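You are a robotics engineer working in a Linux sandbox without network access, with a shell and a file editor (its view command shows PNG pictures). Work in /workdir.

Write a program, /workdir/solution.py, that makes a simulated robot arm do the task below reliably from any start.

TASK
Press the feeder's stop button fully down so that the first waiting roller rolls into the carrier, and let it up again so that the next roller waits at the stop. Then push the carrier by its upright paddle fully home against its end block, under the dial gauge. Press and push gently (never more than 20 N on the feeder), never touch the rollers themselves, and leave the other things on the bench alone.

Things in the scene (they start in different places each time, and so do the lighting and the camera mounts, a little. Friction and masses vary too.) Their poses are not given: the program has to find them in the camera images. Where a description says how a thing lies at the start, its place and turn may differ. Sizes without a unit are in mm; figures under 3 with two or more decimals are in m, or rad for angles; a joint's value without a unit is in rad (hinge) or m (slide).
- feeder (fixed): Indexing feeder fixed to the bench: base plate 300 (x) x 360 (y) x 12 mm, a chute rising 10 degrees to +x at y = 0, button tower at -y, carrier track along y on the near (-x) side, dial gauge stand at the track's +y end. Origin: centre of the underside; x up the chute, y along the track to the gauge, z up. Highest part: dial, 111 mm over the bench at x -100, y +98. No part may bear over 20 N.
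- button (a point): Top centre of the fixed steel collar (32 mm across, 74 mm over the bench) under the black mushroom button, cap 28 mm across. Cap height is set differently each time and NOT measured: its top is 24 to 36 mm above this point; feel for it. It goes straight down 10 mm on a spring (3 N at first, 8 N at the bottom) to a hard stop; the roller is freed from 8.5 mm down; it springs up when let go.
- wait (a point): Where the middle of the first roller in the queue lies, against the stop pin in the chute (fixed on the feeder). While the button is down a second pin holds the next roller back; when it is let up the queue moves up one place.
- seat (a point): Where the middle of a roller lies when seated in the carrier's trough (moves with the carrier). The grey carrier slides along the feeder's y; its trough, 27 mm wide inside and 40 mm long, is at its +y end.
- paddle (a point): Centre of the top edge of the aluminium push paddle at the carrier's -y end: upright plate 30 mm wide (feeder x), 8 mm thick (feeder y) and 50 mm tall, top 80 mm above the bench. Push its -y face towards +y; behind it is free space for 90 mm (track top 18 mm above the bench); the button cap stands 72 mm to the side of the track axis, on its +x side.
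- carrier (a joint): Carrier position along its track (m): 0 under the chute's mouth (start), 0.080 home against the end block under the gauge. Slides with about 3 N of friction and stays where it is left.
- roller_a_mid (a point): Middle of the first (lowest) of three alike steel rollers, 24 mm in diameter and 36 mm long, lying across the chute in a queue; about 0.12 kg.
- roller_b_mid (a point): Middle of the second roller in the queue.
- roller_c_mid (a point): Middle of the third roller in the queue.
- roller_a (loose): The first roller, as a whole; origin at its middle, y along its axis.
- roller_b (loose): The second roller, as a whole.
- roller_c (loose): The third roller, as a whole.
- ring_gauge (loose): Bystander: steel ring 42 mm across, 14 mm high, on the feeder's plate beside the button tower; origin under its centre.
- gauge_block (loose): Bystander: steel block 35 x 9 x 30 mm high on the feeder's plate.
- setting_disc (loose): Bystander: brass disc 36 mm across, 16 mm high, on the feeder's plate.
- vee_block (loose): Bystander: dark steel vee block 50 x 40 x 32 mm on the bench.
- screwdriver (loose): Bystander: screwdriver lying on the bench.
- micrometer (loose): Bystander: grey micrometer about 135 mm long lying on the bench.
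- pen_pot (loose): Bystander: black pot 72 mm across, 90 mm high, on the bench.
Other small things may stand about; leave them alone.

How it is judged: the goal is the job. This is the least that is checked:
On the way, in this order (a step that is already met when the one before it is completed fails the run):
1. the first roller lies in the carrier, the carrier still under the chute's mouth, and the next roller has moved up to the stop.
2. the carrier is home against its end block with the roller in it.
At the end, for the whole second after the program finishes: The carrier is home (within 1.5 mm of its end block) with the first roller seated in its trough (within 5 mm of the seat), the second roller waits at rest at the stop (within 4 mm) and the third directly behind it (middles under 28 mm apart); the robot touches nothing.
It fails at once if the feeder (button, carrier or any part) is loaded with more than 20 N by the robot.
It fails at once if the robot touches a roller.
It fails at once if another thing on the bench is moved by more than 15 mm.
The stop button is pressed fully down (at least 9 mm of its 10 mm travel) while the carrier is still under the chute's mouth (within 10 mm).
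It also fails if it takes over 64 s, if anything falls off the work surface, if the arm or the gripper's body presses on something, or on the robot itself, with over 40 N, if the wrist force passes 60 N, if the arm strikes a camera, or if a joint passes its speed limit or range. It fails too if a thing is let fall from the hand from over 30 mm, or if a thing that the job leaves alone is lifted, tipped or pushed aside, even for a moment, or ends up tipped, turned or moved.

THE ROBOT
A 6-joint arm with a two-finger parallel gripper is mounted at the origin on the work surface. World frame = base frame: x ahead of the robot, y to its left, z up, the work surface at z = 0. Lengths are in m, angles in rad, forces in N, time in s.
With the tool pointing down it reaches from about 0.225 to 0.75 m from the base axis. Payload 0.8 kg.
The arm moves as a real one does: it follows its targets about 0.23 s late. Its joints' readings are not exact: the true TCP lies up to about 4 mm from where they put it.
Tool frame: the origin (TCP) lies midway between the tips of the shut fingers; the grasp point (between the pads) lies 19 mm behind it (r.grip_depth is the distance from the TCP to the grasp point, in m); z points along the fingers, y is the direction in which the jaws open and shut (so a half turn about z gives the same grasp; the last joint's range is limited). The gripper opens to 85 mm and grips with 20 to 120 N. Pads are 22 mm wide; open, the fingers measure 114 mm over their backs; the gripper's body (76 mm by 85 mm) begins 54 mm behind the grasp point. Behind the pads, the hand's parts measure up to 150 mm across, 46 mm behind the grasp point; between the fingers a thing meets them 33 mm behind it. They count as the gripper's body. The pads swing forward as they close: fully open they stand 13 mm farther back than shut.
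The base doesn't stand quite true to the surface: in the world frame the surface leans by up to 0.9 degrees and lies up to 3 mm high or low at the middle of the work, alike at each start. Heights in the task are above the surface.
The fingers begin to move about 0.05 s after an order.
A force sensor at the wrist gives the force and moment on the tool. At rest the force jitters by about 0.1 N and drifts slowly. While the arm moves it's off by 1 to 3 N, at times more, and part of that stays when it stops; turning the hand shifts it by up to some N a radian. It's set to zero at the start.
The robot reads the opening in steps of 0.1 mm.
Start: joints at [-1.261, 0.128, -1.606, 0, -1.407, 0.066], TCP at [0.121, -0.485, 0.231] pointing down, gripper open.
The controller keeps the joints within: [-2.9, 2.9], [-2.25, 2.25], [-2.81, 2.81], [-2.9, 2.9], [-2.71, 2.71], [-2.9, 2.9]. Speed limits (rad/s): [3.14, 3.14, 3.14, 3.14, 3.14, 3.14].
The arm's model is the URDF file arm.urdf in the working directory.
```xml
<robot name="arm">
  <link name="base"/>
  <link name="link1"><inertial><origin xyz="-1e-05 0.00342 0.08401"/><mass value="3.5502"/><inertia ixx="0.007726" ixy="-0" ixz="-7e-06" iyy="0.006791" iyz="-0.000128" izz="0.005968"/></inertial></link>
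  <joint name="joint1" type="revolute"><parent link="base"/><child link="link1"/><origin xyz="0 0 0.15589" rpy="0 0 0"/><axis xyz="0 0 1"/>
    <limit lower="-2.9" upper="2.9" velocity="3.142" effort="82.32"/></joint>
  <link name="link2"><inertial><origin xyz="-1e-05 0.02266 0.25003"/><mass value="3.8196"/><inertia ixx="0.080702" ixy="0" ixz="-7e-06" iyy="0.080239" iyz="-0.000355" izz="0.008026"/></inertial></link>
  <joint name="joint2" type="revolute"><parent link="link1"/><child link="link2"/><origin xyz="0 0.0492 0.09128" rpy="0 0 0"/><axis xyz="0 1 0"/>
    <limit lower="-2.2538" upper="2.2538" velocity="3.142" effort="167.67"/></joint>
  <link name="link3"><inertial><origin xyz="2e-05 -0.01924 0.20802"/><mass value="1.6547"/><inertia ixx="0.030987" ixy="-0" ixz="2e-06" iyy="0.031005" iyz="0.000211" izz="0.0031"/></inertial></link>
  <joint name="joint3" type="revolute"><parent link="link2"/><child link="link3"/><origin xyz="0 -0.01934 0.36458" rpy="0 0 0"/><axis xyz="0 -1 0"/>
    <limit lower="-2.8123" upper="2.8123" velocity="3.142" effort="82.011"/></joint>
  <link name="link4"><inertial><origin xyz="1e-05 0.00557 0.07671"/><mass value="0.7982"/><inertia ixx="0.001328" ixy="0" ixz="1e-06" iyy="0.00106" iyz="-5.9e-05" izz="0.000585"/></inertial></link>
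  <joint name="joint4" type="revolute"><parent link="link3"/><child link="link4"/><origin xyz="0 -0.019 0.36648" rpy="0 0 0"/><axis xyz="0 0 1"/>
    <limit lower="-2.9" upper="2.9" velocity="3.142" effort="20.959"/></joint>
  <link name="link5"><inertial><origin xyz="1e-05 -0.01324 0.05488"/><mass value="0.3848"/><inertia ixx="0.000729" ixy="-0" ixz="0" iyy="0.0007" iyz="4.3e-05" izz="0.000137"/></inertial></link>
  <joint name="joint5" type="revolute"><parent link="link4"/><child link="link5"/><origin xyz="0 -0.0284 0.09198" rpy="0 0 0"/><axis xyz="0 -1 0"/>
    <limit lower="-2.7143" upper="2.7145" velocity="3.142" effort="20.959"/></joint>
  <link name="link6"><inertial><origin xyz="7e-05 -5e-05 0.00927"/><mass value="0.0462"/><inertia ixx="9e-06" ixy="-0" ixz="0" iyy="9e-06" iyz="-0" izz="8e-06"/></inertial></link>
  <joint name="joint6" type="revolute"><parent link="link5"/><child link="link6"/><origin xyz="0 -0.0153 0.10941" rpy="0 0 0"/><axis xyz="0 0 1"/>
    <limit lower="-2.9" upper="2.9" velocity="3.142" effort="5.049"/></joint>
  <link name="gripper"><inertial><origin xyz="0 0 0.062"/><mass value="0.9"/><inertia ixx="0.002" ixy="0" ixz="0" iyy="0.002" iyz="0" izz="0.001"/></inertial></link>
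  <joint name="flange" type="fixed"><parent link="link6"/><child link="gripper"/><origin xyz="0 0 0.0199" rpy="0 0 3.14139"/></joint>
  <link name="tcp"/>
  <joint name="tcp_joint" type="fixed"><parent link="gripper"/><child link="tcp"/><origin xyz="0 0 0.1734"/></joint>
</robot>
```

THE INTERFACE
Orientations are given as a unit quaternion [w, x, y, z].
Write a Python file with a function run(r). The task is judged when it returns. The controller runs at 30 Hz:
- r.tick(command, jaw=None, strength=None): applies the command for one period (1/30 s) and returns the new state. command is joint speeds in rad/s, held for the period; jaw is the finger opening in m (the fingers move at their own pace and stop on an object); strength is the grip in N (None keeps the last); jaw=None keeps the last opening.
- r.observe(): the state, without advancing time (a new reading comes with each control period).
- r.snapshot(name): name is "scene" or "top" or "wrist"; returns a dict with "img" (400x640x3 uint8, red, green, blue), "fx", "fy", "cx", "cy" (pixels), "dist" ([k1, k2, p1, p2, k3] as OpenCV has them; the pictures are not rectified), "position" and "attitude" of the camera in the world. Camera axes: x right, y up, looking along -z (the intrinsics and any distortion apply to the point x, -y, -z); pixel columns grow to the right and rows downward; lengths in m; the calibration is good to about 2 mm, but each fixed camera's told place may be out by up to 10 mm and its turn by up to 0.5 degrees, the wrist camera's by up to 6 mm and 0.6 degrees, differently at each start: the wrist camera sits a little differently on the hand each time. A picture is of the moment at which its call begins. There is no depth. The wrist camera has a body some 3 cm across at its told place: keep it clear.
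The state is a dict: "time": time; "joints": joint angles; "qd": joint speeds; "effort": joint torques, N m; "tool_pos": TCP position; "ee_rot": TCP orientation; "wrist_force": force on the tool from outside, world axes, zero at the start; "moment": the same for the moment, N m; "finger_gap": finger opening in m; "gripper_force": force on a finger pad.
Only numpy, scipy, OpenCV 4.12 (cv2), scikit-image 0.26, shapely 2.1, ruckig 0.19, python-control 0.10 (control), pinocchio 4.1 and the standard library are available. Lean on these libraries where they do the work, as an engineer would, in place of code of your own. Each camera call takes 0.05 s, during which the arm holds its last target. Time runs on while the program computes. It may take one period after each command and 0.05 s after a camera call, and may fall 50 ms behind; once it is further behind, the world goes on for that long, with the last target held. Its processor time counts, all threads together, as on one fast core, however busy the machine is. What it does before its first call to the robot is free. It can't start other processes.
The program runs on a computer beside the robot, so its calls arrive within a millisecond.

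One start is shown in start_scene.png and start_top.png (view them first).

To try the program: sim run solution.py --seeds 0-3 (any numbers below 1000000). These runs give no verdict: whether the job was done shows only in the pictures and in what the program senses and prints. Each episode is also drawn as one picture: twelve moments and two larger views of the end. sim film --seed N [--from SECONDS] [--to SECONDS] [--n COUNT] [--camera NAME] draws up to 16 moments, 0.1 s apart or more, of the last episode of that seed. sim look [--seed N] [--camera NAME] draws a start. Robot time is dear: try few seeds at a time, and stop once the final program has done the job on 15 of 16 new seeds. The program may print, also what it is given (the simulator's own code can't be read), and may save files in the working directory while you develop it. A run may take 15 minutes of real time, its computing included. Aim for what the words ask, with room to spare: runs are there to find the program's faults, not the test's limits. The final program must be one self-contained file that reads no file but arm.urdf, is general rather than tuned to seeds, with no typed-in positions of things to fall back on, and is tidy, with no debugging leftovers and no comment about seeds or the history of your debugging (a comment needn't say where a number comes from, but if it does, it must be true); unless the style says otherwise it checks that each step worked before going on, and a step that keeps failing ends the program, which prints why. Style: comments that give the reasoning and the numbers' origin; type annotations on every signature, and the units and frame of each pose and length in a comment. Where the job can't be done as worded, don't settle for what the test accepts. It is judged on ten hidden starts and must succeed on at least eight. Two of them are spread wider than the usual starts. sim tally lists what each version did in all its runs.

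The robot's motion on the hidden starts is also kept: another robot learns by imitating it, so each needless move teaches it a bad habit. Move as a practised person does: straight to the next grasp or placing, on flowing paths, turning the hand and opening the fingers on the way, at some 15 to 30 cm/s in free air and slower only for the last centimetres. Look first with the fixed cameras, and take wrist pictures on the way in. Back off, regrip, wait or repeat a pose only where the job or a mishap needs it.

View /workdir/start_scene.png

View /workdir/start_top.png

```bash
cd /workdir; ls -la; cat arm.urdf | head -50; sim --help; nproc; python -V
```

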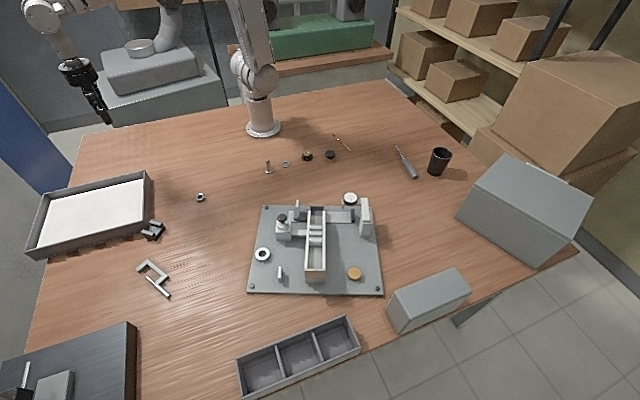

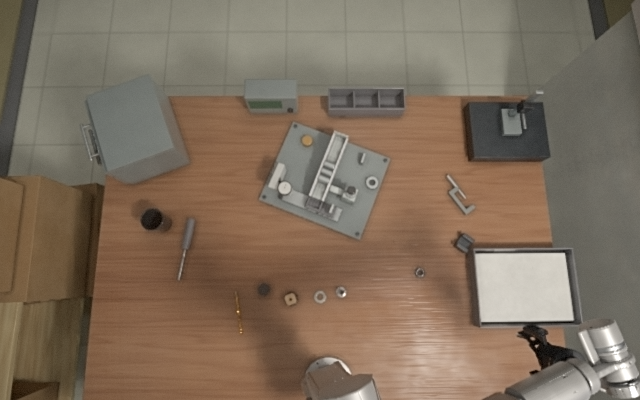

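```text
total 708
drwxr-xr-x  3 agent agent   4096 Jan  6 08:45 .
drwxr-xr-x 23 root  root    4096 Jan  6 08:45 ..
-rw-r--r--  1 agent agent   3029 Jan  1  1970 arm.urdf
drwxr-xr-x  2 agent agent   4096 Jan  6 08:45 pics
-rw-r--r--  1 agent agent 395986 Jan  1  1970 start_scene.png
-rw-r--r--  1 agent agent 311247 Jan  1  1970 start_top.png
<robot name="arm">
  <link name="base"/>
  <link name="link1"><inertial><origin xyz="-1e-05 0.00342 0.08401"/><mass value="3.5502"/><inertia ixx="0.007726" ixy="-0" ixz="-7e-06" iyy="0.006791" iyz="-0.000128" izz="0.005968"/></inertial></link>
  <joint name="joint1" type="revolute"><parent link="base"/><child link="link1"/><origin xyz="0 0 0.15589" rpy="0 0 0"/><axis xyz="0 0 1"/>
    <limit lower="-2.9" upper="2.9" velocity="3.142" effort="82.32"/></joint>
  <link name="link2"><inertial><origin xyz="-1e-05 0.02266 0.25003"/><mass value="3.8196"/><inertia ixx="0.080702" ixy="0" ixz="-7e-06" iyy="0.080239" iyz="-0.000355" izz="0.008026"/></inertial></link>
  <joint name="joint2" type="revolute"><parent link="link1"/><child link="link2"/><origin xyz="0 0.0492 0.09128" rpy="0 0 0"/><axis xyz="0 1 0"/>
    <limit lower="-2.2538" upper="2.2538" velocity="3.142" effort="167.67"/></joint>
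  <link name="link3"><inertial><origin xyz="2e-05 -0.01924 0.20802"/><mass value="1.6547"/><inertia ixx="0.030987" ixy="-0" ixz="2e-06" iyy="0.031005" iyz="0.000211" izz="0.0031"/></inertial></link>
  <joint name="joint3" type="revolute"><parent link="link2"/><child link="link3"/><origin xyz="0 -0.01934 0.36458" rpy="0 0 0"/><axis xyz="0 -1 0"/>
    <limit lower="-2.8123" upper="2.8123" velocity="3.142" effort="82.011"/></joint>
  <link name="link4"><inertial><origin xyz="1e-05 0.00557 0.07671"/><mass value="0.7982"/><inertia ixx="0.001328" ixy="0" ixz="1e-06" iyy="0.00106" iyz="-5.9e-05" izz="0.000585"/></inertial></link>
  <joint name="joint4" type="revolute"><parent link="link3"/><child link="link4"/><origin xyz="0 -0.019 0.36648" rpy="0 0 0"/><axis xyz="0 0 1"/>
    <limit lower="-2.9" upper="2.9" velocity="3.142" effort="20.959"/></joint>
  <link name="link5"><inertial><origin xyz="1e-05 -0.01324 0.05488"/><mass value="0.3848"/><inertia ixx="0.000729" ixy="-0" ixz="0" iyy="0.0007" iyz="4.3e-05" izz="0.000137"/></inertial></link>
  <joint name="joint5" type="revolute"><parent link="link4"/><child link="link5"/><origin xyz="0 -0.0284 0.09198" rpy="0 0 0"/><axis xyz="0 -1 0"/>
    <limit lower="-2.7143" upper="2.7145" velocity="3.142" effort="20.959"/></joint>
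  <link name="link6"><inertial><origin xyz="7e-05 -5e-05 0.00927"/><mass value="0.0462"/><inertia ixx="9e-06" ixy="-0" ixz="0" iyy="9e-06" iyz="-0" izz="8e-06"/></inertial></link>
  <joint name="joint6" type="revolute"><parent link="link5"/><child link="link6"/><origin xyz="0 -0.0153 0.10941" rpy="0 0 0"/><axis xyz="0 0 1"/>
    <limit lower="-2.9" upper="2.9" velocity="3.142" effort="5.049"/></joint>
  <link name="gripper"><inertial><origin xyz="0 0 0.062"/><mass value="0.9"/><inertia ixx="0.002" ixy="0" ixz="0" iyy="0.002" iyz="0" izz="0.001"/></inertial></link>
  <joint name="flange" type="fixed"><parent link="link6"/><child link="gripper"/><origin xyz="0 0 0.0199" rpy="0 0 3.14139"/></joint>
  <link name="tcp"/>
  <joint name="tcp_joint" type="fixed"><parent link="gripper"/><child link="tcp"/><origin xyz="0 0 0.1734"/></joint>
</robot>usage: sim [-h] {run,look,film,tally} ...

positional arguments:
  {run,look,film,tally}

options:
  -h, --help            show this help message and exit
4
Python 3.13.15
```

```bash
cd /workdir; sim run --help; sim look --help; sim film --help; sim tally; ls pics; python -c "
import cv2
a=cv2.imread('start_scene.png');b=cv2.imread('start_top.png');print(a.shape)
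a=cv2.resize(a[170:310,230:400],None,fx=6,fy=6,interpolation=cv2.INTER_CUBIC)
b=cv2.resize(b[110:250,245:415],None,fx=6,fy=6,interpolation=cv2.INTER_CUBIC)
cv2.imwrite('/tmp/z.png',cv2.hconcat([a,b]))"
```

View /tmp/z.png

```text
usage: sim run [-h] [--seeds SEEDS] [--film] program

positional arguments:
  program

options:
  -h, --help     show this help message and exit
  --seeds SEEDS
  --film
usage: sim look [-h] [--seed SEED] [--camera CAMERA]

options:
  -h, --help       show this help message and exit
  --seed SEED
  --camera CAMERA
usage: sim film [-h] [--seed SEED] [--from START] [--to STOP] [--n N]
                [--camera CAMERA]

options:
  -h, --help       show this help message and exit
  --seed SEED
  --from START
  --to STOP
  --n N
  --camera CAMERA
no runs yet
(400, 640, 3)
```

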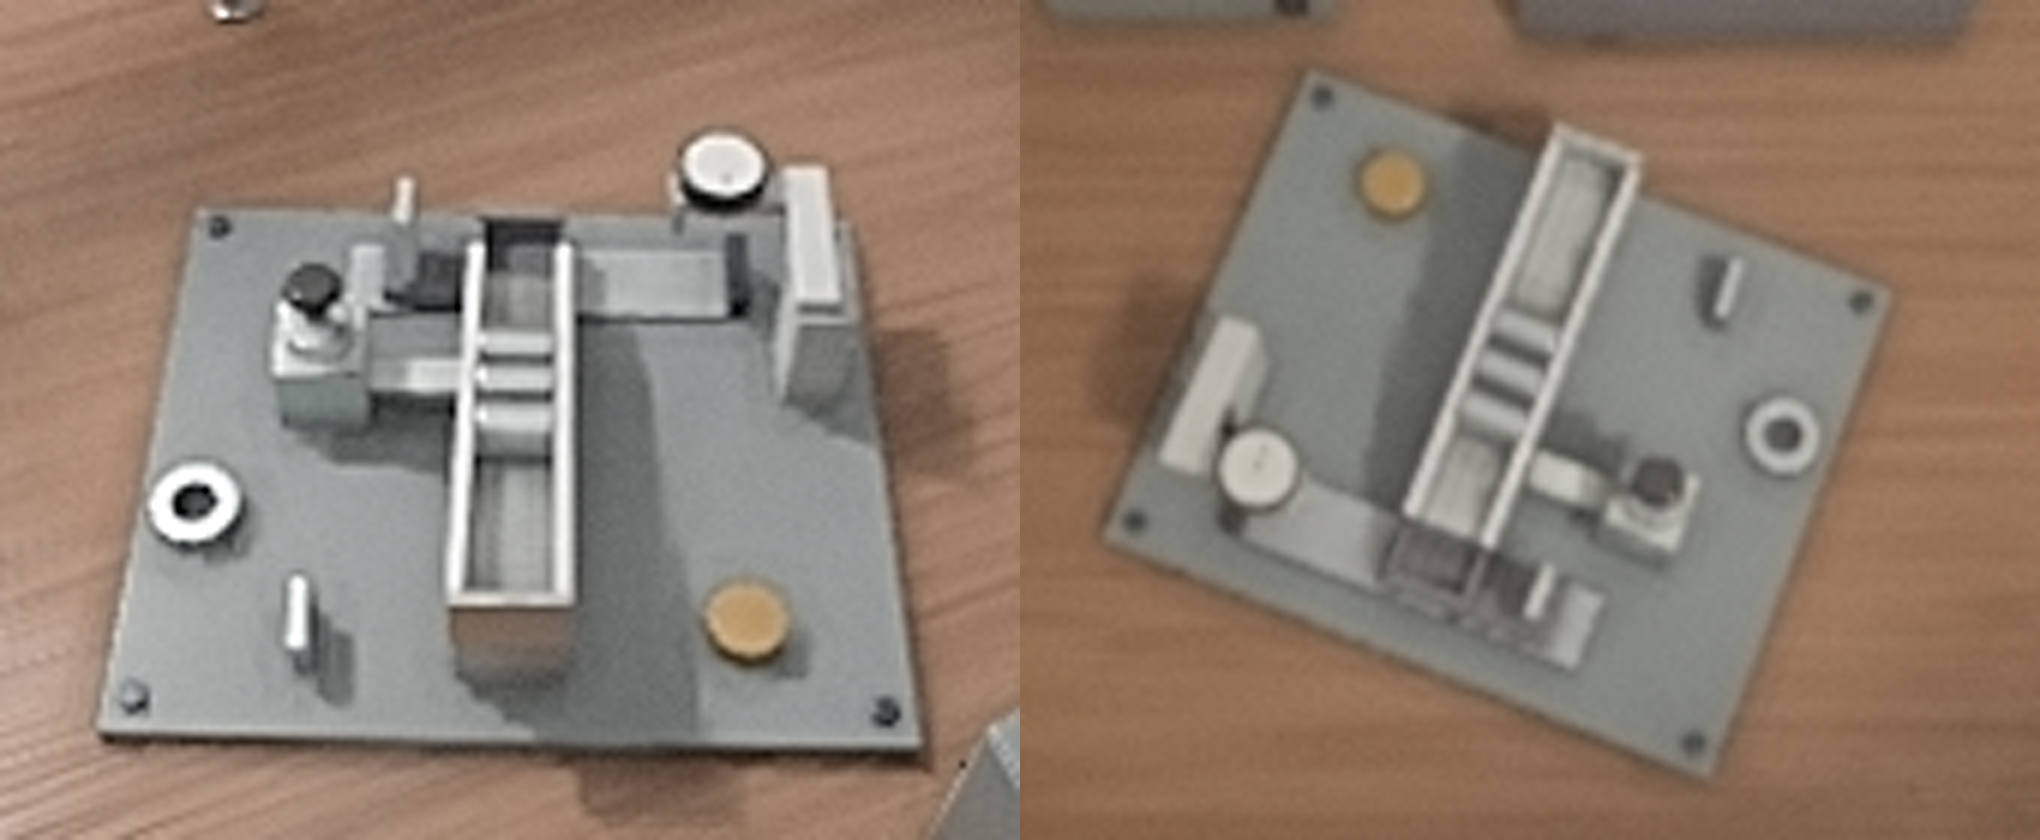

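```bash
cd /workdir; for s in 1 2 3 4 5 6; do sim look --seed $s --camera top; done; sim look --seed 1 --camera wrist; sim look --seed 1;  ls pics
```

```text
picture: /workdir/pics/look_1.png
picture: /workdir/pics/look_2.png
picture: /workdir/pics/look_3.png
picture: /workdir/pics/look_4.png
picture: /workdir/pics/look_5.png
picture: /workdir/pics/look_6.png
picture: /workdir/pics/look_7.png
picture: /workdir/pics/look_8.png
look_1.png
look_2.png
look_3.png
look_4.png
look_5.png
look_6.png
look_7.png
look_8.png
```

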